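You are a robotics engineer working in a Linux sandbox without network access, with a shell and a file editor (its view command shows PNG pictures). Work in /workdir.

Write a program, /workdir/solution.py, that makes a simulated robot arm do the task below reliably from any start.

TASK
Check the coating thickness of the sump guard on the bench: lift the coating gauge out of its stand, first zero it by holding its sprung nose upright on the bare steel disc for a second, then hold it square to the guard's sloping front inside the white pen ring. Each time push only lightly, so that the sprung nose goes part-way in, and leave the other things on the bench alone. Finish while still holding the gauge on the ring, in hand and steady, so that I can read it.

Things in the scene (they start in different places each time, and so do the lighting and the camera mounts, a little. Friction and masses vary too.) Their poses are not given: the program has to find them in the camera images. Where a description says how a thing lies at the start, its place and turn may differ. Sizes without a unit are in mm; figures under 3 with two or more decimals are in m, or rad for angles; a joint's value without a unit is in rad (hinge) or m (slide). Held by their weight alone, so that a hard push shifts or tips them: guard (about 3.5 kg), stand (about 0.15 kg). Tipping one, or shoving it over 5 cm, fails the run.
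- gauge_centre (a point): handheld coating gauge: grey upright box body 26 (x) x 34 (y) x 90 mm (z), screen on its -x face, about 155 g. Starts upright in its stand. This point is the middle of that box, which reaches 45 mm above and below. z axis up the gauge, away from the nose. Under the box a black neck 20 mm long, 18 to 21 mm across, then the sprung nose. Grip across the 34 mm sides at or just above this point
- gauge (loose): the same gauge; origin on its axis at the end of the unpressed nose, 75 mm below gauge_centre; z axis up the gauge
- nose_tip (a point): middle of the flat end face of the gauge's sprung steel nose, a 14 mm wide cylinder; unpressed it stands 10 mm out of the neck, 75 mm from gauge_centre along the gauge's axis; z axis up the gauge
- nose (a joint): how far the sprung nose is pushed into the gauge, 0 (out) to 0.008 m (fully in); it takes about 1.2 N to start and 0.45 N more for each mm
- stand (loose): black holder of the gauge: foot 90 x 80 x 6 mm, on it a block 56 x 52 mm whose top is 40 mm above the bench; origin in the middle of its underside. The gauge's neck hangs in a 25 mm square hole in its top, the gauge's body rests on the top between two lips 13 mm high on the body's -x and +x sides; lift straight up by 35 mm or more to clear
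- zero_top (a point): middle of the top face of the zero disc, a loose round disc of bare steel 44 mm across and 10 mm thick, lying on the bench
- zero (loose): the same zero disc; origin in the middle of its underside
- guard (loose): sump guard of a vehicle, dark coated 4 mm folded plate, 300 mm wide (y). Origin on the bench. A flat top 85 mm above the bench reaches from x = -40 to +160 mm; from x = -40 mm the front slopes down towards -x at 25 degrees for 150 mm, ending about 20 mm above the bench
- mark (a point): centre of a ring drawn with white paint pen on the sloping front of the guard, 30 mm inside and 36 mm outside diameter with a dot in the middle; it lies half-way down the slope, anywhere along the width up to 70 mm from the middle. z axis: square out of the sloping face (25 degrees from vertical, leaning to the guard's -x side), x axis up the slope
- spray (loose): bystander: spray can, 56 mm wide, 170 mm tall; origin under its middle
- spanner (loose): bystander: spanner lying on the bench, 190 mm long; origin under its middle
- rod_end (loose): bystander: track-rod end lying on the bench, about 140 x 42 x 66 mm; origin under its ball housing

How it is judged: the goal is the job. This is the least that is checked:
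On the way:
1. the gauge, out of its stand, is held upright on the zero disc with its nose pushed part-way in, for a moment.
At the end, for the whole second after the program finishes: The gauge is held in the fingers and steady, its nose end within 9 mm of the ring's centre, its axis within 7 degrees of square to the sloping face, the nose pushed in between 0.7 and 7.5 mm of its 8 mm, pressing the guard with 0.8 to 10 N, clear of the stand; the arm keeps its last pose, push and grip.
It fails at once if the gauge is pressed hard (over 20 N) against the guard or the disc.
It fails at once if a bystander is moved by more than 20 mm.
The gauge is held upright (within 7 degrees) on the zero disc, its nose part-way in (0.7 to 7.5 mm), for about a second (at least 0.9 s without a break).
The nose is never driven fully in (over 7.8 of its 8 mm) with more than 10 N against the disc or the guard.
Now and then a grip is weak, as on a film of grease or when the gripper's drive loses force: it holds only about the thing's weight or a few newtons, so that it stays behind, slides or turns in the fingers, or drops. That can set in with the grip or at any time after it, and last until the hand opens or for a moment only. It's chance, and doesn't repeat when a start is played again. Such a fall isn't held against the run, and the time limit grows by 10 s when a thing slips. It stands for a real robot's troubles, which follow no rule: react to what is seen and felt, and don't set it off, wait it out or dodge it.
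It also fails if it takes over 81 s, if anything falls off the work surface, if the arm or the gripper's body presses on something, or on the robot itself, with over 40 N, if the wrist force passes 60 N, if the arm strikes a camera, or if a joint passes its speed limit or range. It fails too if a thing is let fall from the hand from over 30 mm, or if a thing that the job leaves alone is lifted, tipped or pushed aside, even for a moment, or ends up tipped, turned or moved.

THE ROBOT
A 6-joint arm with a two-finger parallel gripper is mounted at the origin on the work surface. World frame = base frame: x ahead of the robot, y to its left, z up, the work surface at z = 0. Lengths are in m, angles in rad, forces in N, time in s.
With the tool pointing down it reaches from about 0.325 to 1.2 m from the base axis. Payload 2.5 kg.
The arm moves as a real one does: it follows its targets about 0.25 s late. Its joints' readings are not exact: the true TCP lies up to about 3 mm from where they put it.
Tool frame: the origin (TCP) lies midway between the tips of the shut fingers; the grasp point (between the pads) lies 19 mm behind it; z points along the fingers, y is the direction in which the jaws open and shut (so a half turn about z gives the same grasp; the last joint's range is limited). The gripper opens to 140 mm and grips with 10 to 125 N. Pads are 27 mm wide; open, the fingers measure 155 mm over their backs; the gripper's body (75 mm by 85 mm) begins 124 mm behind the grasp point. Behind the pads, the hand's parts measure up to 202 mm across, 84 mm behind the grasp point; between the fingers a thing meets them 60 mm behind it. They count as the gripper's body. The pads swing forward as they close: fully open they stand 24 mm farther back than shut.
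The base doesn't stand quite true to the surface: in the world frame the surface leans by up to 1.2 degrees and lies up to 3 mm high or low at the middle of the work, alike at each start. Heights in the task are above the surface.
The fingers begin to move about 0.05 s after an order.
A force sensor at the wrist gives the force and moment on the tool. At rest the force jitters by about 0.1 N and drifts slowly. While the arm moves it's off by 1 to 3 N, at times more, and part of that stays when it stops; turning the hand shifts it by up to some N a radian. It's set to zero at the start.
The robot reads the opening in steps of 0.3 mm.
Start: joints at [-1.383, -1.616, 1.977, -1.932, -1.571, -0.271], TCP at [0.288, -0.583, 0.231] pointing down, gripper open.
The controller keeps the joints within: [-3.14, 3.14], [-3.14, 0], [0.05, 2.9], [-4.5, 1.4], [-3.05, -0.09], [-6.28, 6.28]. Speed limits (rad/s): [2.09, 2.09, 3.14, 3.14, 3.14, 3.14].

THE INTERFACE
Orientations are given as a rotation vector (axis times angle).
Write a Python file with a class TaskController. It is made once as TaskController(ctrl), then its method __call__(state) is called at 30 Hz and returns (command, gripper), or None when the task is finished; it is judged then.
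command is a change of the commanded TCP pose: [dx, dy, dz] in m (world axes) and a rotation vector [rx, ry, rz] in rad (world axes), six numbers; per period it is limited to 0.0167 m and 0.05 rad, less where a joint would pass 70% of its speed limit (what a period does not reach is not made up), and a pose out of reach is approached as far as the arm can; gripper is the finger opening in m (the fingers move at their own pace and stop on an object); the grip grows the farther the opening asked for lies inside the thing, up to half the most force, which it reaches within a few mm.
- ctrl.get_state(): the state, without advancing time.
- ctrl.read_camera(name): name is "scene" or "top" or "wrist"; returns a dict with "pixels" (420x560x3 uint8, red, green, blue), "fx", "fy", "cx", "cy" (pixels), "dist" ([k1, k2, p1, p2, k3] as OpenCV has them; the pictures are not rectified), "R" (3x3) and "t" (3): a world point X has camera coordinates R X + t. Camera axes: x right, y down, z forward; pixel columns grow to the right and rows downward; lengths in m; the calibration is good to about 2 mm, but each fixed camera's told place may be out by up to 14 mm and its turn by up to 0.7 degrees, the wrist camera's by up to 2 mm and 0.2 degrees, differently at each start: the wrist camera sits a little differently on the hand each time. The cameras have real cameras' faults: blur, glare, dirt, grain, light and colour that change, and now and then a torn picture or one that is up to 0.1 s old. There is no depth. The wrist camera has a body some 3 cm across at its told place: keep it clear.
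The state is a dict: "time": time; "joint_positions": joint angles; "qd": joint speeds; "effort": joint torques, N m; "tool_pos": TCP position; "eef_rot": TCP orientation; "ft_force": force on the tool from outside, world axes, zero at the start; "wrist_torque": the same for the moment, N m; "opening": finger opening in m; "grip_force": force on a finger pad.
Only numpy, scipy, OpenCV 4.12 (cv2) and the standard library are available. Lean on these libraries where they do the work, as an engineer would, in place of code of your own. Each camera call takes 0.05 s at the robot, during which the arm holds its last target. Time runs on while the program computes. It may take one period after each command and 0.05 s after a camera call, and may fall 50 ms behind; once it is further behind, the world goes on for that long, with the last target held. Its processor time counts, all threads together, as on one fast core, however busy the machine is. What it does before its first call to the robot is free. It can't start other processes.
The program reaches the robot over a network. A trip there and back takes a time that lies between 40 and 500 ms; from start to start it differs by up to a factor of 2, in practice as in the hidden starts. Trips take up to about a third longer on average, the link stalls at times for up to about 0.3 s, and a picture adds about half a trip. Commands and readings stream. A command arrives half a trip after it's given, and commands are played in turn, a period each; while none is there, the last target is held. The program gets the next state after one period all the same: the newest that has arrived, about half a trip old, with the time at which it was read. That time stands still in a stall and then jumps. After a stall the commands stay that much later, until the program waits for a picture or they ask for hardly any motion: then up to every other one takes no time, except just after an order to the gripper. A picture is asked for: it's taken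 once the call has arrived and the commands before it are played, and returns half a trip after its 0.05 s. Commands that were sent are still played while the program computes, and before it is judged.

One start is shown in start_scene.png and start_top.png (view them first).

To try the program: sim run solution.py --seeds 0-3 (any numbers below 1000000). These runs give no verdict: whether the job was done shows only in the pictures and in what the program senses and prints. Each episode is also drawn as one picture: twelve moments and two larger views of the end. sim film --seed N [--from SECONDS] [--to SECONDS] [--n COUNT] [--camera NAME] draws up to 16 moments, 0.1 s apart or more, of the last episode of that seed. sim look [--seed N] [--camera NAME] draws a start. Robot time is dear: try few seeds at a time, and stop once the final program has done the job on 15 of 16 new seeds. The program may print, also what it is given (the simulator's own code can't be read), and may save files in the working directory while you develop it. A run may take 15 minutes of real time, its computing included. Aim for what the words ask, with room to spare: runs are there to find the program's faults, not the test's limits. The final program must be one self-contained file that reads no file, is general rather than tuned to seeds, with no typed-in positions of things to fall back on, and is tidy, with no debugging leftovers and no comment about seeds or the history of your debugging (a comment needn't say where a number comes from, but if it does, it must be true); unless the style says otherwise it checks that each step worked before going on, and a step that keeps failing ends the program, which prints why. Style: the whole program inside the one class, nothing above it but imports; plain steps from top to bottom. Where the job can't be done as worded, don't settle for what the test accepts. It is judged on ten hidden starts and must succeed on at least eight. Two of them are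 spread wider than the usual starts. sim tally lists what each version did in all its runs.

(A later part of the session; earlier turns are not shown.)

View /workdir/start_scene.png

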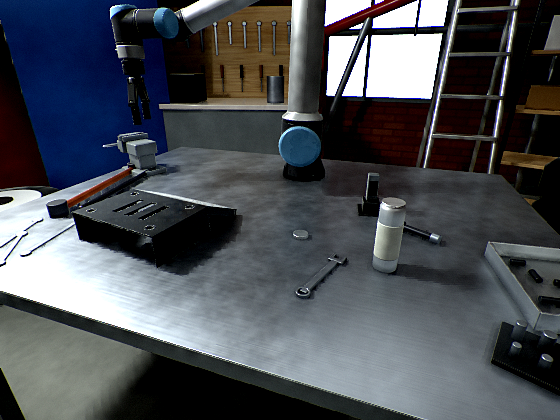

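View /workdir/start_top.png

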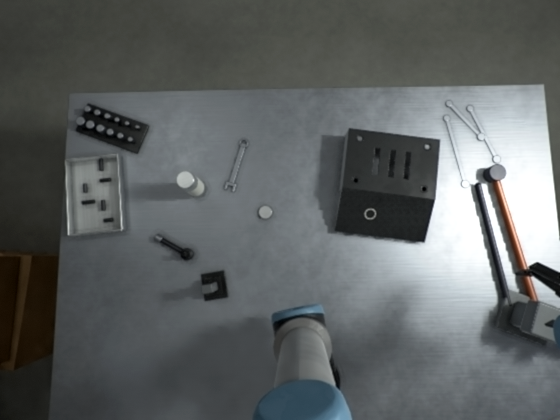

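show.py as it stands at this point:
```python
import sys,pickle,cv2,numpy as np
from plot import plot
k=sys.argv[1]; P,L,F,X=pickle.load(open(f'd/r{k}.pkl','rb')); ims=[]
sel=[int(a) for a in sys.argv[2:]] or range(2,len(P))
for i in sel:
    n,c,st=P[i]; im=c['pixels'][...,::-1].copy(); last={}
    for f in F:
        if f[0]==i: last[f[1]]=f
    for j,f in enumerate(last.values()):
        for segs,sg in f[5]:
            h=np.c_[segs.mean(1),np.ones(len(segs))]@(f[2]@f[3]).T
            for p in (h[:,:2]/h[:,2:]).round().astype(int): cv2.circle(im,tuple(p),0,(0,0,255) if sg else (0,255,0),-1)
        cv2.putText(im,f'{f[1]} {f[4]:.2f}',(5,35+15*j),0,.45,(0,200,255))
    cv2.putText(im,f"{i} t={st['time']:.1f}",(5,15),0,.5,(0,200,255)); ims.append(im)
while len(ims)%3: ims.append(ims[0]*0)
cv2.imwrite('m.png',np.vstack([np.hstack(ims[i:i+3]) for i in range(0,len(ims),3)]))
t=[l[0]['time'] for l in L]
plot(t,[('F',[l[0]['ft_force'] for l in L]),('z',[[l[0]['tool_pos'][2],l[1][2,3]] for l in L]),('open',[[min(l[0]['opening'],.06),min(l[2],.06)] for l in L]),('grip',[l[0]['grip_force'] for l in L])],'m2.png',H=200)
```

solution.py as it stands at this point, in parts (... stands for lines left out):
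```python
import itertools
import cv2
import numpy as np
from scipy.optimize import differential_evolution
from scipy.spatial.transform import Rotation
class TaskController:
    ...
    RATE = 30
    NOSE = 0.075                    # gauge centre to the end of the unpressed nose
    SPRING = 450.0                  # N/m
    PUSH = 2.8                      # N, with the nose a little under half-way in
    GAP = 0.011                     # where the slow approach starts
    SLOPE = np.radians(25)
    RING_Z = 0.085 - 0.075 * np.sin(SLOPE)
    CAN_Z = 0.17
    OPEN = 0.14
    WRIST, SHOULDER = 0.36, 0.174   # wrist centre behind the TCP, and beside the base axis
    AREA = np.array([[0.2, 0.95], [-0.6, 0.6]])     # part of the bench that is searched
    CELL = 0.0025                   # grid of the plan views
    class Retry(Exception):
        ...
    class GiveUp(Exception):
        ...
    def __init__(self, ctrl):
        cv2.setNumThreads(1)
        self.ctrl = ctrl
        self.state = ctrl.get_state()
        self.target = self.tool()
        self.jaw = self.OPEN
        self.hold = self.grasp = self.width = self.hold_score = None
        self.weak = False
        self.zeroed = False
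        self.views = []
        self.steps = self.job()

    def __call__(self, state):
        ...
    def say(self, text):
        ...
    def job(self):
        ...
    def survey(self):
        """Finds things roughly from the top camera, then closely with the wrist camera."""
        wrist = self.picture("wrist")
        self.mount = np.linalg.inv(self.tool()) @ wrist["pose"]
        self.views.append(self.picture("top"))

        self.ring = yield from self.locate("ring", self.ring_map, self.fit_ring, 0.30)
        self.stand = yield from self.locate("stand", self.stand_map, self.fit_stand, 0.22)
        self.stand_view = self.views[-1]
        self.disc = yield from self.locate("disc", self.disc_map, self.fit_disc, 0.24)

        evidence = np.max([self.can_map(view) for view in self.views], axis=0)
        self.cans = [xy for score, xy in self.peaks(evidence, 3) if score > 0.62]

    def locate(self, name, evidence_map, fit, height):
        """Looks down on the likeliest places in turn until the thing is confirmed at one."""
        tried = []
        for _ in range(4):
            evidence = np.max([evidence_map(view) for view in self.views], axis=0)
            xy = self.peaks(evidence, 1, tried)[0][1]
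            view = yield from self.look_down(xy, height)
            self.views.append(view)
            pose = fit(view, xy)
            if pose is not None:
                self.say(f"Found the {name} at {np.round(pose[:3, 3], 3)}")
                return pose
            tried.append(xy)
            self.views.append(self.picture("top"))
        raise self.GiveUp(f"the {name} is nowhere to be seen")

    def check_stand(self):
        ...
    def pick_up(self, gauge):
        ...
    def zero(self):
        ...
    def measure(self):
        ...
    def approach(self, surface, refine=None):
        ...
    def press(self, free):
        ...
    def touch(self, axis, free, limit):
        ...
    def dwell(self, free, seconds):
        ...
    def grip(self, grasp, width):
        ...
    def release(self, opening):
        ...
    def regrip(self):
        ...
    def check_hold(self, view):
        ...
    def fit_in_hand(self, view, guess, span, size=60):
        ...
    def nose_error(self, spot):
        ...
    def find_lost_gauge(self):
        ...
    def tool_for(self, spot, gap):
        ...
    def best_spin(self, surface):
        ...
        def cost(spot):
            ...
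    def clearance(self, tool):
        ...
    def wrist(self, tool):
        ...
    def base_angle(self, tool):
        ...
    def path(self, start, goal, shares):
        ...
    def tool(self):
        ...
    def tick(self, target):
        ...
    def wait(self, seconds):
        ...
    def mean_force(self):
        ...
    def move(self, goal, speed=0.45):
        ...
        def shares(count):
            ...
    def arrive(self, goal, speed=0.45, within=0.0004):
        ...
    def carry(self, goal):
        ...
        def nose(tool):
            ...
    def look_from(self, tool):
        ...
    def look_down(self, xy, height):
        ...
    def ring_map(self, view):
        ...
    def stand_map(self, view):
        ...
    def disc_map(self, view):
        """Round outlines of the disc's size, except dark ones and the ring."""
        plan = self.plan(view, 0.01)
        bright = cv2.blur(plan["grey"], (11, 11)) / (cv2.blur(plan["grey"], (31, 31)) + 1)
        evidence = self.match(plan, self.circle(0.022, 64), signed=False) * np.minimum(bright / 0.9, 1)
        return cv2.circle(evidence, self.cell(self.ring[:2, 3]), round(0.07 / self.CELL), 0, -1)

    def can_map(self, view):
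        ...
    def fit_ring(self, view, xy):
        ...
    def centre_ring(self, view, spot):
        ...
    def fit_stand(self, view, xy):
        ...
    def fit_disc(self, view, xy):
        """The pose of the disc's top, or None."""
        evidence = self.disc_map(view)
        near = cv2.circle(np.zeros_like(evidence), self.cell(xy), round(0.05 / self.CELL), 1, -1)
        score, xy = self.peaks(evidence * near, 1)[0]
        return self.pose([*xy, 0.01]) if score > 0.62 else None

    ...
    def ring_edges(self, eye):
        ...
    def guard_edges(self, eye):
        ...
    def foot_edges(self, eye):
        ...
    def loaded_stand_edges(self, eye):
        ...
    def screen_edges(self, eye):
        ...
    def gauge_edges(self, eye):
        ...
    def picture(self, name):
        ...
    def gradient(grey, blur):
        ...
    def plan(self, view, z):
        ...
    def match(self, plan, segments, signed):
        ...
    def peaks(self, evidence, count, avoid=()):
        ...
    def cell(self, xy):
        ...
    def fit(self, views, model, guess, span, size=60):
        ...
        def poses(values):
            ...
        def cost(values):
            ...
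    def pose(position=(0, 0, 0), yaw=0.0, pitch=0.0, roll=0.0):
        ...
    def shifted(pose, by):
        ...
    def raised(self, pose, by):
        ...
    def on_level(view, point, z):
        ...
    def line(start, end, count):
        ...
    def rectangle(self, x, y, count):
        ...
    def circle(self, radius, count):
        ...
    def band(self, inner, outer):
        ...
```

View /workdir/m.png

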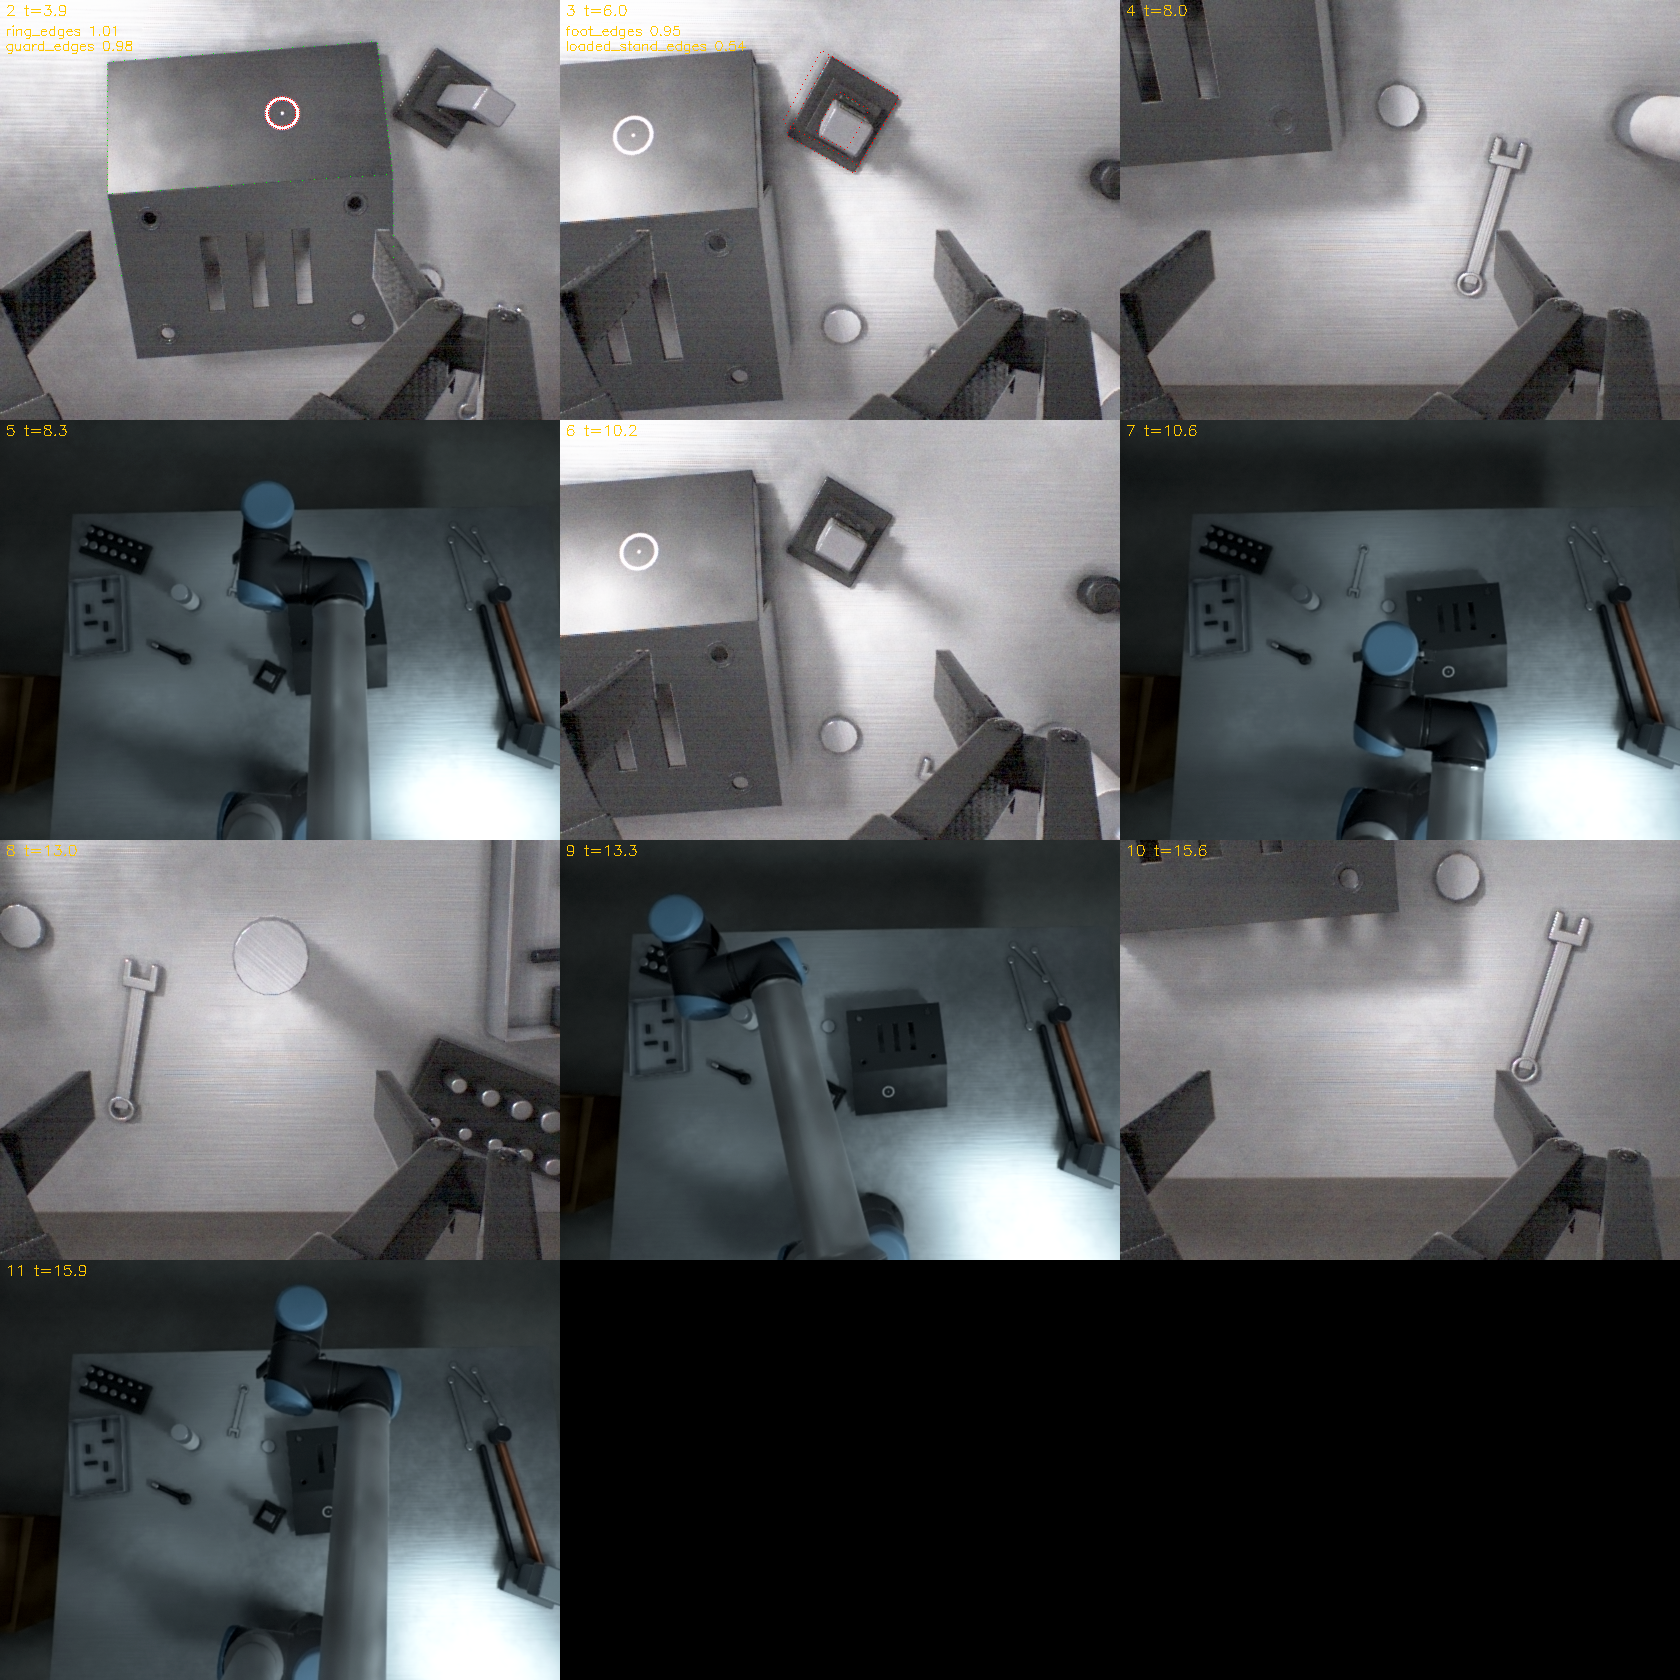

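```bash
cd /workdir; cat > off.py <<'E'
import pickle,numpy as np,cv2,importlib,solution
class C:
    def get_state(s): return dict(tool_pos=np.zeros(3),eef_rot=np.zeros(3),time=0)
    def read_camera(s,n): return s.shot
s=solution.TaskController(C())
def view(c): s.ctrl.shot=c; return s.picture('x')
np.set_printoptions(precision=3,suppress=True,linewidth=200)
E
cat > t7.py <<'E'
from off import *
V=[]
P,L,F,X=pickle.load(open('d/r0.pkl','rb')); V+=[(view(P[i][1]),X['ring']) for i in(1,3,4,8,10)]
for k,r in enumerate([[.5113,-.0377,.06],[.548,-.2149,.06],[.4647,-.1716,.06]]):
    P,L,G=pickle.load(open(f'd/s2_{k}.pkl','rb')); V+=[(view(P[i][1]),s.pose(r)) for i in(0,2,3,4)]
for v,r in V:
    s.ring=r; out=''
    for sc,xy in s.peaks(s.disc_map(v),2):
        out+=f' | {xy} {sc:.2f} :'
        for rad in(.02,.021,.022,.023):
            T,f=s.fit([v],lambda e:[(s.circle(rad,48),False)],s.pose([*xy,.01]),[.004,.004,0,0,0,0],30); out+=f' {f:.2f}'
        out+=' ; '
        pl=s.plan(v,.01); c=s.cell(xy)
        for rad in(.02,.021,.022): out+=' %.2f'%s.match(pl,s.circle(rad,64),False)[c[1]-1:c[1]+2,c[0]-1:c[0]+2].max()
    print(out)
cv2.imwrite('m.png',cv2.resize(pickle.load(open('d/r0.pkl','rb'))[0][4][1]['pixels'][50:160,220:340,::-1],None,fx=5,fy=5))
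E
python3 t7.py
```

View /workdir/m.png

```text
 | [0.633 0.14 ] 0.53 : 0.98 0.87 0.72 0.73 ;  0.64 0.59 0.53 | [0.4   0.135] 0.44 : 0.87 0.85 0.80 0.71 ;  0.46 0.46 0.44
 | [0.647 0.138] 0.65 : 0.91 1.09 0.90 0.76 ;  0.92 0.94 0.65 | [0.73  0.358] 0.40 : 0.56 0.62 0.54 0.51 ;  0.36 0.44 0.40
 | [0.647 0.143] 0.61 : 0.87 1.10 0.81 0.71 ;  0.96 0.96 0.61 | [0.665 0.405] 0.42 : 0.51 0.54 0.56 0.57 ;  0.38 0.37 0.42
 | [0.647 0.143] 0.72 : 0.70 0.91 0.85 0.60 ;  0.85 0.95 0.72 | [0.688 0.412] 0.31 : 0.46 0.50 0.49 0.48 ;  0.28 0.29 0.31
 | [0.65  0.143] 0.62 : 0.74 1.09 0.93 0.71 ;  1.01 1.04 0.62 | [0.732 0.125] 0.29 : 0.47 0.50 0.49 0.49 ;  0.24 0.26 0.29
 | [0.655 0.228] 0.64 : 1.05 1.03 0.95 0.84 ;  0.84 0.82 0.64 | [0.735 0.41 ] 0.42 : 0.63 0.64 0.65 0.69 ;  0.40 0.40 0.42
 | [0.653 0.23 ] 0.74 : 0.70 1.03 1.01 0.78 ;  0.98 1.07 0.74 | [ 0.825 -0.083] 0.42 : 0.18 0.18 0.18 0.19 ;  0.31 0.39 0.42
 | [0.653 0.23 ] 0.70 : 0.65 0.98 1.04 0.76 ;  0.91 0.92 0.70 | [0.505 0.225] 0.43 : 0.49 0.50 0.55 0.60 ;  0.32 0.37 0.43
 | [0.65  0.228] 0.92 : 0.63 0.93 1.08 0.87 ;  0.87 1.00 0.92 | [0.432 0.422] 0.47 : 0.64 0.80 0.75 0.75 ;  0.57 0.67 0.77
 | [0.657 0.17 ] 0.69 : 1.13 1.12 1.03 0.90 ;  0.99 0.95 0.69 | [0.532 0.25 ] 0.56 : 0.91 0.90 0.84 0.78 ;  0.60 0.60 0.56
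 | [0.667 0.168] 0.74 : 0.92 1.12 0.86 0.69 ;  1.11 1.11 0.74 | [0.705 0.358] 0.55 : 0.51 0.56 0.61 0.62 ;  0.43 0.49 0.55
 | [0.667 0.168] 0.80 : 0.87 1.12 0.95 0.70 ;  1.12 1.19 0.80 | [0.528 0.23 ] 0.47 : 0.56 0.53 0.57 0.61 ;  0.39 0.38 0.47
 | [0.667 0.168] 0.83 : 0.84 1.10 0.97 0.65 ;  1.00 1.09 0.83 | [0.712 0.358] 0.60 : 0.57 0.62 0.64 0.63 ;  0.52 0.53 0.60
 | [0.368 0.245] 0.77 : 1.13 1.11 1.03 0.90 ;  0.94 0.96 0.77 | [0.51 0.29] 0.55 : 0.88 0.88 0.86 0.81 ;  0.56 0.56 0.55
 | [0.365 0.248] 0.88 : 0.77 1.08 1.02 0.70 ;  1.03 1.18 0.88 | [0.565 0.283] 0.50 : 0.53 0.65 0.67 0.62 ;  0.47 0.50 0.54
 | [0.5  0.28] 0.46 : 0.47 0.49 0.55 0.62 ;  0.34 0.36 0.46 | [0.615 0.383] 0.38 : 0.59 0.55 0.53 0.54 ;  0.53 0.46 0.38
 | [0.365 0.248] 0.79 : 0.74 1.05 0.95 0.71 ;  1.07 1.14 0.79 | [0.623 0.383] 0.47 : 0.60 0.61 0.61 0.63 ;  0.43 0.46 0.47
```

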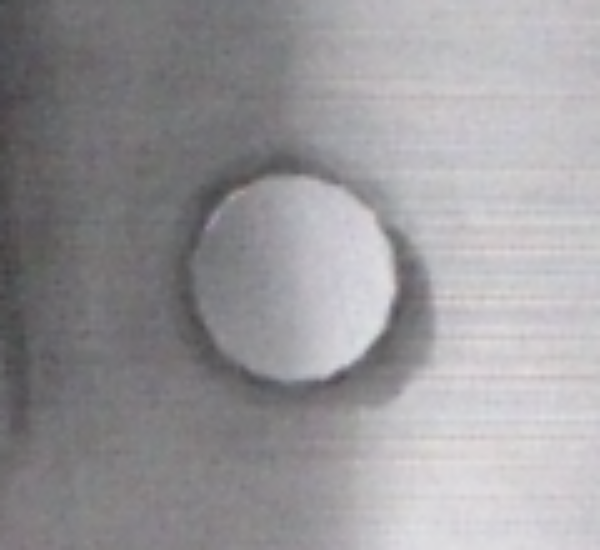

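```bash
cd /workdir; python3 - <<'E'
s=open('solution.py').read()
s=s.replace("self.circle(0.022, 64)","self.circle(0.021, 64)").replace("return self.pose([*xy, 0.01]) if score > 0.62","return self.pose([*xy, 0.01]) if score > 0.68")
s=s.replace("""            tried.append(xy)
            self.views.append(self.picture("top"))
""","""            tried.append(xy)
""").replace("""        self.views.append(self.picture("top"))

""","""        self.views = [self.picture("top"), self.picture("top")]

""").replace("        self.views = []\n","")
open('solution.py','w').write(s)
E
cat solution.py devtail.py > dev.py; sim run dev.py --seeds 30; python3 show.py 1 $(seq 6 14)
```

View /workdir/m.png

View /workdir/m2.png

```text
seed 30: ran (37.93 s, 0.72 s of it while the program computed)
  peaks (forces smoothed over 0.04 s; joint_speed as a share of its limit): {'wrist_N': 3.06, 'joint_speed': 0.59}
  printed:
      3.9 s  Found the ring at [ 0.426 -0.052  0.053]
      5.9 s  Found the stand at [0.413 0.138 0.   ]
      7.9 s  Found the disc at [0.65 0.14 0.01]
     14.7 s  Holding the gauge
     25.6 s  Zeroed on the disc
     36.4 s  On the ring: 0.1 mm off centre, pressing with 3.0 N
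    log 1 cans [array([0.647, 0.39 ])] 3:ring=1.00 3:guar=0.98 4:foot=0.97 4:load=0.92 4:load=0.53 6:gaug=0.81 6:scre=0.81 7:gaug=0.72 8:gaug=0.77 9:gaug=0.74 10:gaug=0.76 11:gaug=0.74 12:gaug=0.72 13:gaug=0.71 13:<lam=1.07 14:gaug=0.74 14:<lam=1.04
seed 30 drawn, picture: /workdir/pics/film_9_30.png
1 run
```

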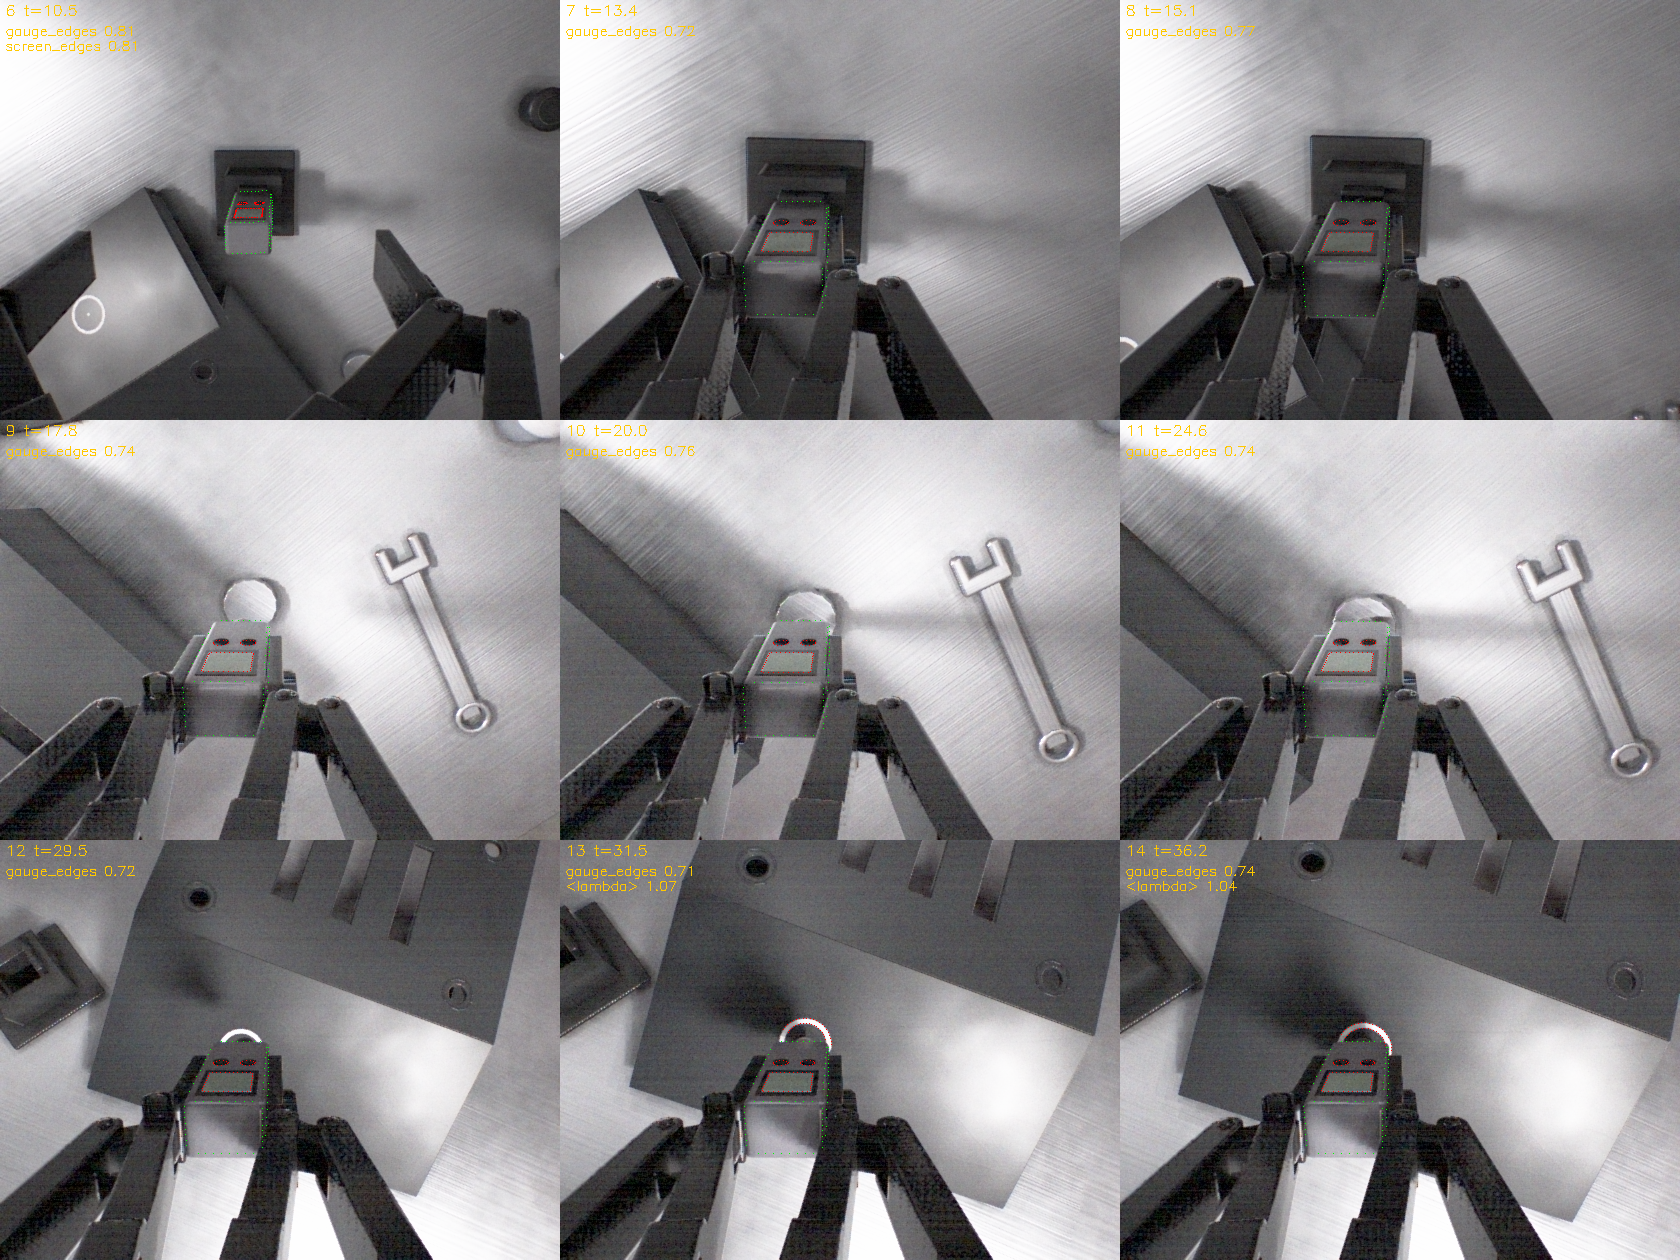

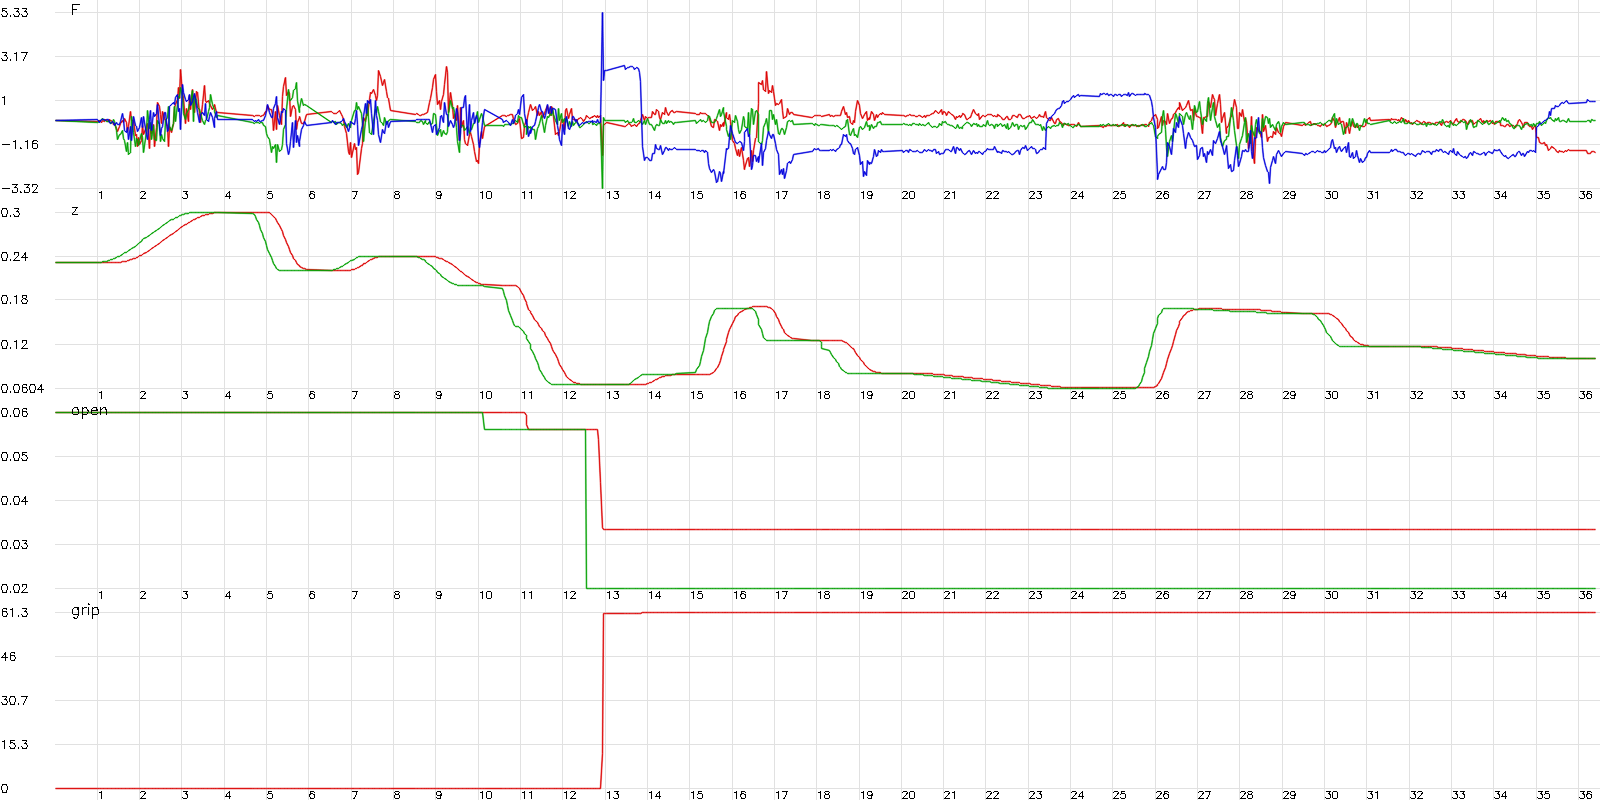

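View /workdir/pics/film_9_30.png

```bash
cd /workdir; sim run dev.py --seeds 11,15,17,26,38,39
```

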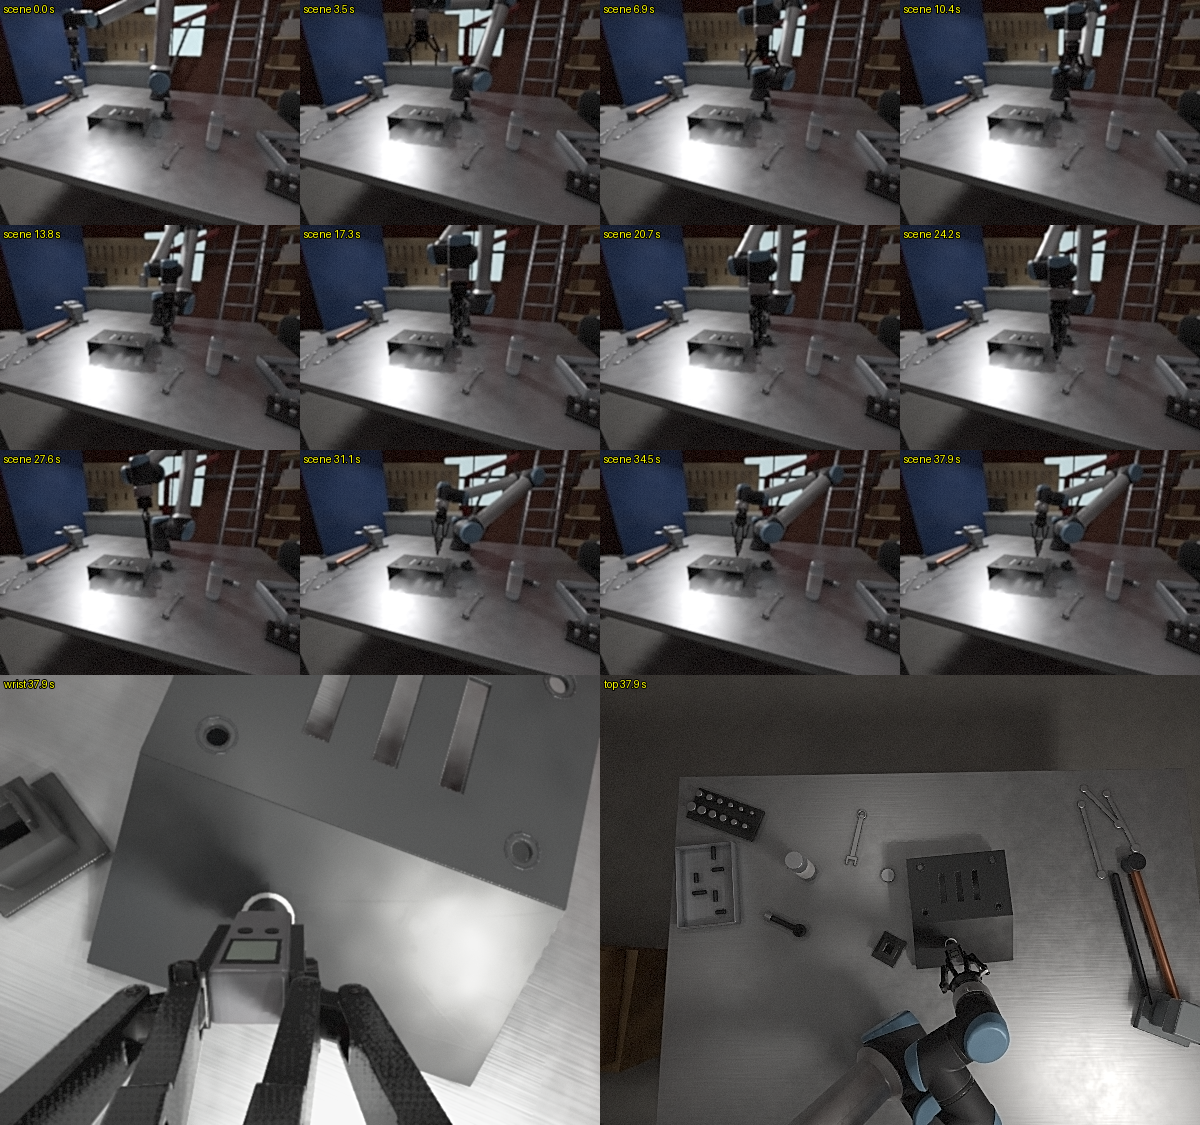

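```text
seed 11: ran (37.66 s, 1.16 s of it while the program computed)
  peaks (forces smoothed over 0.04 s; joint_speed as a share of its limit): {'wrist_N': 3.06, 'joint_speed': 0.57}
  printed:
      3.5 s  Found the ring at [ 0.383 -0.262  0.053]
      6.4 s  Found the stand at [0.442 0.093 0.   ]
      8.3 s  Found the disc at [0.54  0.298 0.01 ]
     14.5 s  Holding the gauge
     24.8 s  Zeroed on the disc
     36.2 s  On the ring: 0.1 mm off centre, pressing with 2.8 N
    log 2 cans [array([0.633, 0.375]), array([ 0.635, -0.56 ])] 3:ring=0.98 3:guar=0.78 4:foot=0.99 4:load=0.88 4:load=0.44 6:gaug=0.70 6:scre=0.94 7:gaug=0.75 8:gaug=0.83 9:gaug=0.79 10:gaug=0.80 11:gaug=0.80 12:gaug=0.75 13:gaug=0.75 13:<lam=1.07 14:gaug=0.78 14:<lam=1.06
seed 15: ran (42.83 s, 0.82 s of it while the program computed)
  peaks (forces smoothed over 0.04 s; joint_speed as a share of its limit): {'wrist_N': 3.48, 'joint_speed': 0.6}
  printed:
      4.3 s  Found the ring at [ 0.526 -0.223  0.053]
      8.0 s  Found the stand at [0.374 0.218 0.   ]
     10.3 s  Found the disc at [0.612 0.345 0.01 ]
     18.1 s  Holding the gauge
     29.4 s  Zeroed on the disc
     41.1 s  On the ring: 0.1 mm off centre, pressing with 2.8 N
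    log 4 cans [array([0.68 , 0.398])] 3:ring=0.94 3:guar=0.98 4:foot=1.07 4:load=0.96 4:load=0.56 6:gaug=0.87 6:scre=0.91 7:gaug=0.77 8:gaug=0.79 9:gaug=0.74 10:gaug=0.75 11:gaug=0.75 12:gaug=0.72 13:gaug=0.73 13:<lam=1.00 14:gaug=0.76 14:<lam=1.04
seed 17: ran (41.12 s, 1.32 s of it while the program computed)
  peaks (forces smoothed over 0.04 s; joint_speed as a share of its limit): {'wrist_N': 3.19, 'joint_speed': 0.6}
  printed:
      4.2 s  Found the ring at [ 0.551 -0.215  0.053]
      8.0 s  Found the stand at [0.508 0.23  0.   ]
     10.0 s  Found the disc at [0.332 0.302 0.01 ]
     16.9 s  Holding the gauge
     27.4 s  Zeroed on the disc
     39.4 s  On the ring: 0.2 mm off centre, pressing with 2.8 N
    log 5 cans [array([ 0.627, -0.547])] 3:ring=1.02 3:guar=0.88 4:foot=0.97 4:load=0.85 4:load=0.51 6:gaug=0.76 6:scre=0.85 7:gaug=0.70 8:gaug=0.80 9:gaug=0.76 10:gaug=0.77 11:gaug=0.76 12:gaug=0.73 13:gaug=0.72 13:<lam=1.06 14:gaug=0.73 14:<lam=1.04
seed 26: ran (42.88 s, 0.9 s of it while the program computed)
  peaks (forces smoothed over 0.04 s; joint_speed as a share of its limit): {'wrist_N': 2.6, 'joint_speed': 0.58}
  printed:
      4.3 s  Found the ring at [ 0.455 -0.167  0.053]
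      7.8 s  Found the stand at [0.627 0.301 0.   ]
      9.8 s  Found the disc at [0.508 0.172 0.01 ]
     16.9 s  Holding the gauge
     27.3 s  Zeroed on the disc
     41.2 s  On the ring: 0.2 mm off centre, pressing with 2.9 N
    log 3 cans [array([0.68 , 0.415]), array([ 0.627, -0.552]), array([ 0.478, -0.212])] 3:ring=1.02 3:guar=0.88 4:foot=0.97 4:load=0.91 4:load=0.43 6:gaug=0.71 6:scre=0.91 7:gaug=0.74 8:gaug=0.78 9:gaug=0.74 10:gaug=0.76 11:gaug=0.75 12:gaug=0.75 13:gaug=0.77 13:<lam=1.04 14:gaug=0.77 14:<lam=1.06
seed 38: ran (36.91 s, 0.93 s of it while the program computed)
  peaks (forces smoothed over 0.04 s; joint_speed as a share of its limit): {'wrist_N': 2.85, 'joint_speed': 0.58}
  printed:
      3.6 s  Found the ring at [ 0.536 -0.202  0.053]
      6.3 s  Found the stand at [0.506 0.193 0.   ]
      8.0 s  Found the disc at [0.335 0.293 0.01 ]
     14.1 s  Holding the gauge
     24.1 s  Zeroed on the disc
     35.4 s  On the ring: 0.1 mm off centre, pressing with 2.7 N
    log 6 cans [array([0.643, 0.383])] 3:ring=0.97 3:guar=0.99 4:foot=0.96 4:load=0.94 4:load=0.52 6:gaug=0.84 6:scre=0.92 7:gaug=0.77 8:gaug=0.78 9:gaug=0.73 10:gaug=0.75 11:gaug=0.74 12:gaug=0.78 13:gaug=0.79 13:<lam=1.04 14:gaug=0.80 14:<lam=1.04
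seed 39: ran (38.88 s, 1.23 s of it while the program computed)
  peaks (forces smoothed over 0.04 s; joint_speed as a share of its limit): {'wrist_N': 2.55, 'joint_speed': 0.59}
  printed:
      3.9 s  Found the ring at [ 0.539 -0.149  0.053]
      7.0 s  Found the stand at [0.668 0.181 0.   ]
      8.9 s  Found the disc at [0.44 0.19 0.01]
     15.0 s  Holding the gauge
     25.1 s  Zeroed on the disc
     37.4 s  On the ring: 0.1 mm off centre, pressing with 2.9 N
    log 7 cans [array([0.637, 0.395]), array([ 0.65, -0.57])] 3:ring=1.00 3:guar=0.98 4:foot=1.00 4:load=0.91 4:load=0.51 6:gaug=0.84 6:scre=0.85 7:gaug=0.78 8:gaug=0.81 9:gaug=0.79 10:gaug=0.80 11:gaug=0.78 12:gaug=0.74 13:gaug=0.74 13:<lam=1.06 14:gaug=0.74 14:<lam=1.06
seed 11 drawn, picture: /workdir/pics/film_15_11.png
seed 15 drawn, picture: /workdir/pics/film_15_15.png
seed 17 drawn, picture: /workdir/pics/film_15_17.png
seed 26 drawn, picture: /workdir/pics/film_15_26.png
seed 38 drawn, picture: /workdir/pics/film_15_38.png
seed 39 drawn, picture: /workdir/pics/film_15_39.png
6 run
```

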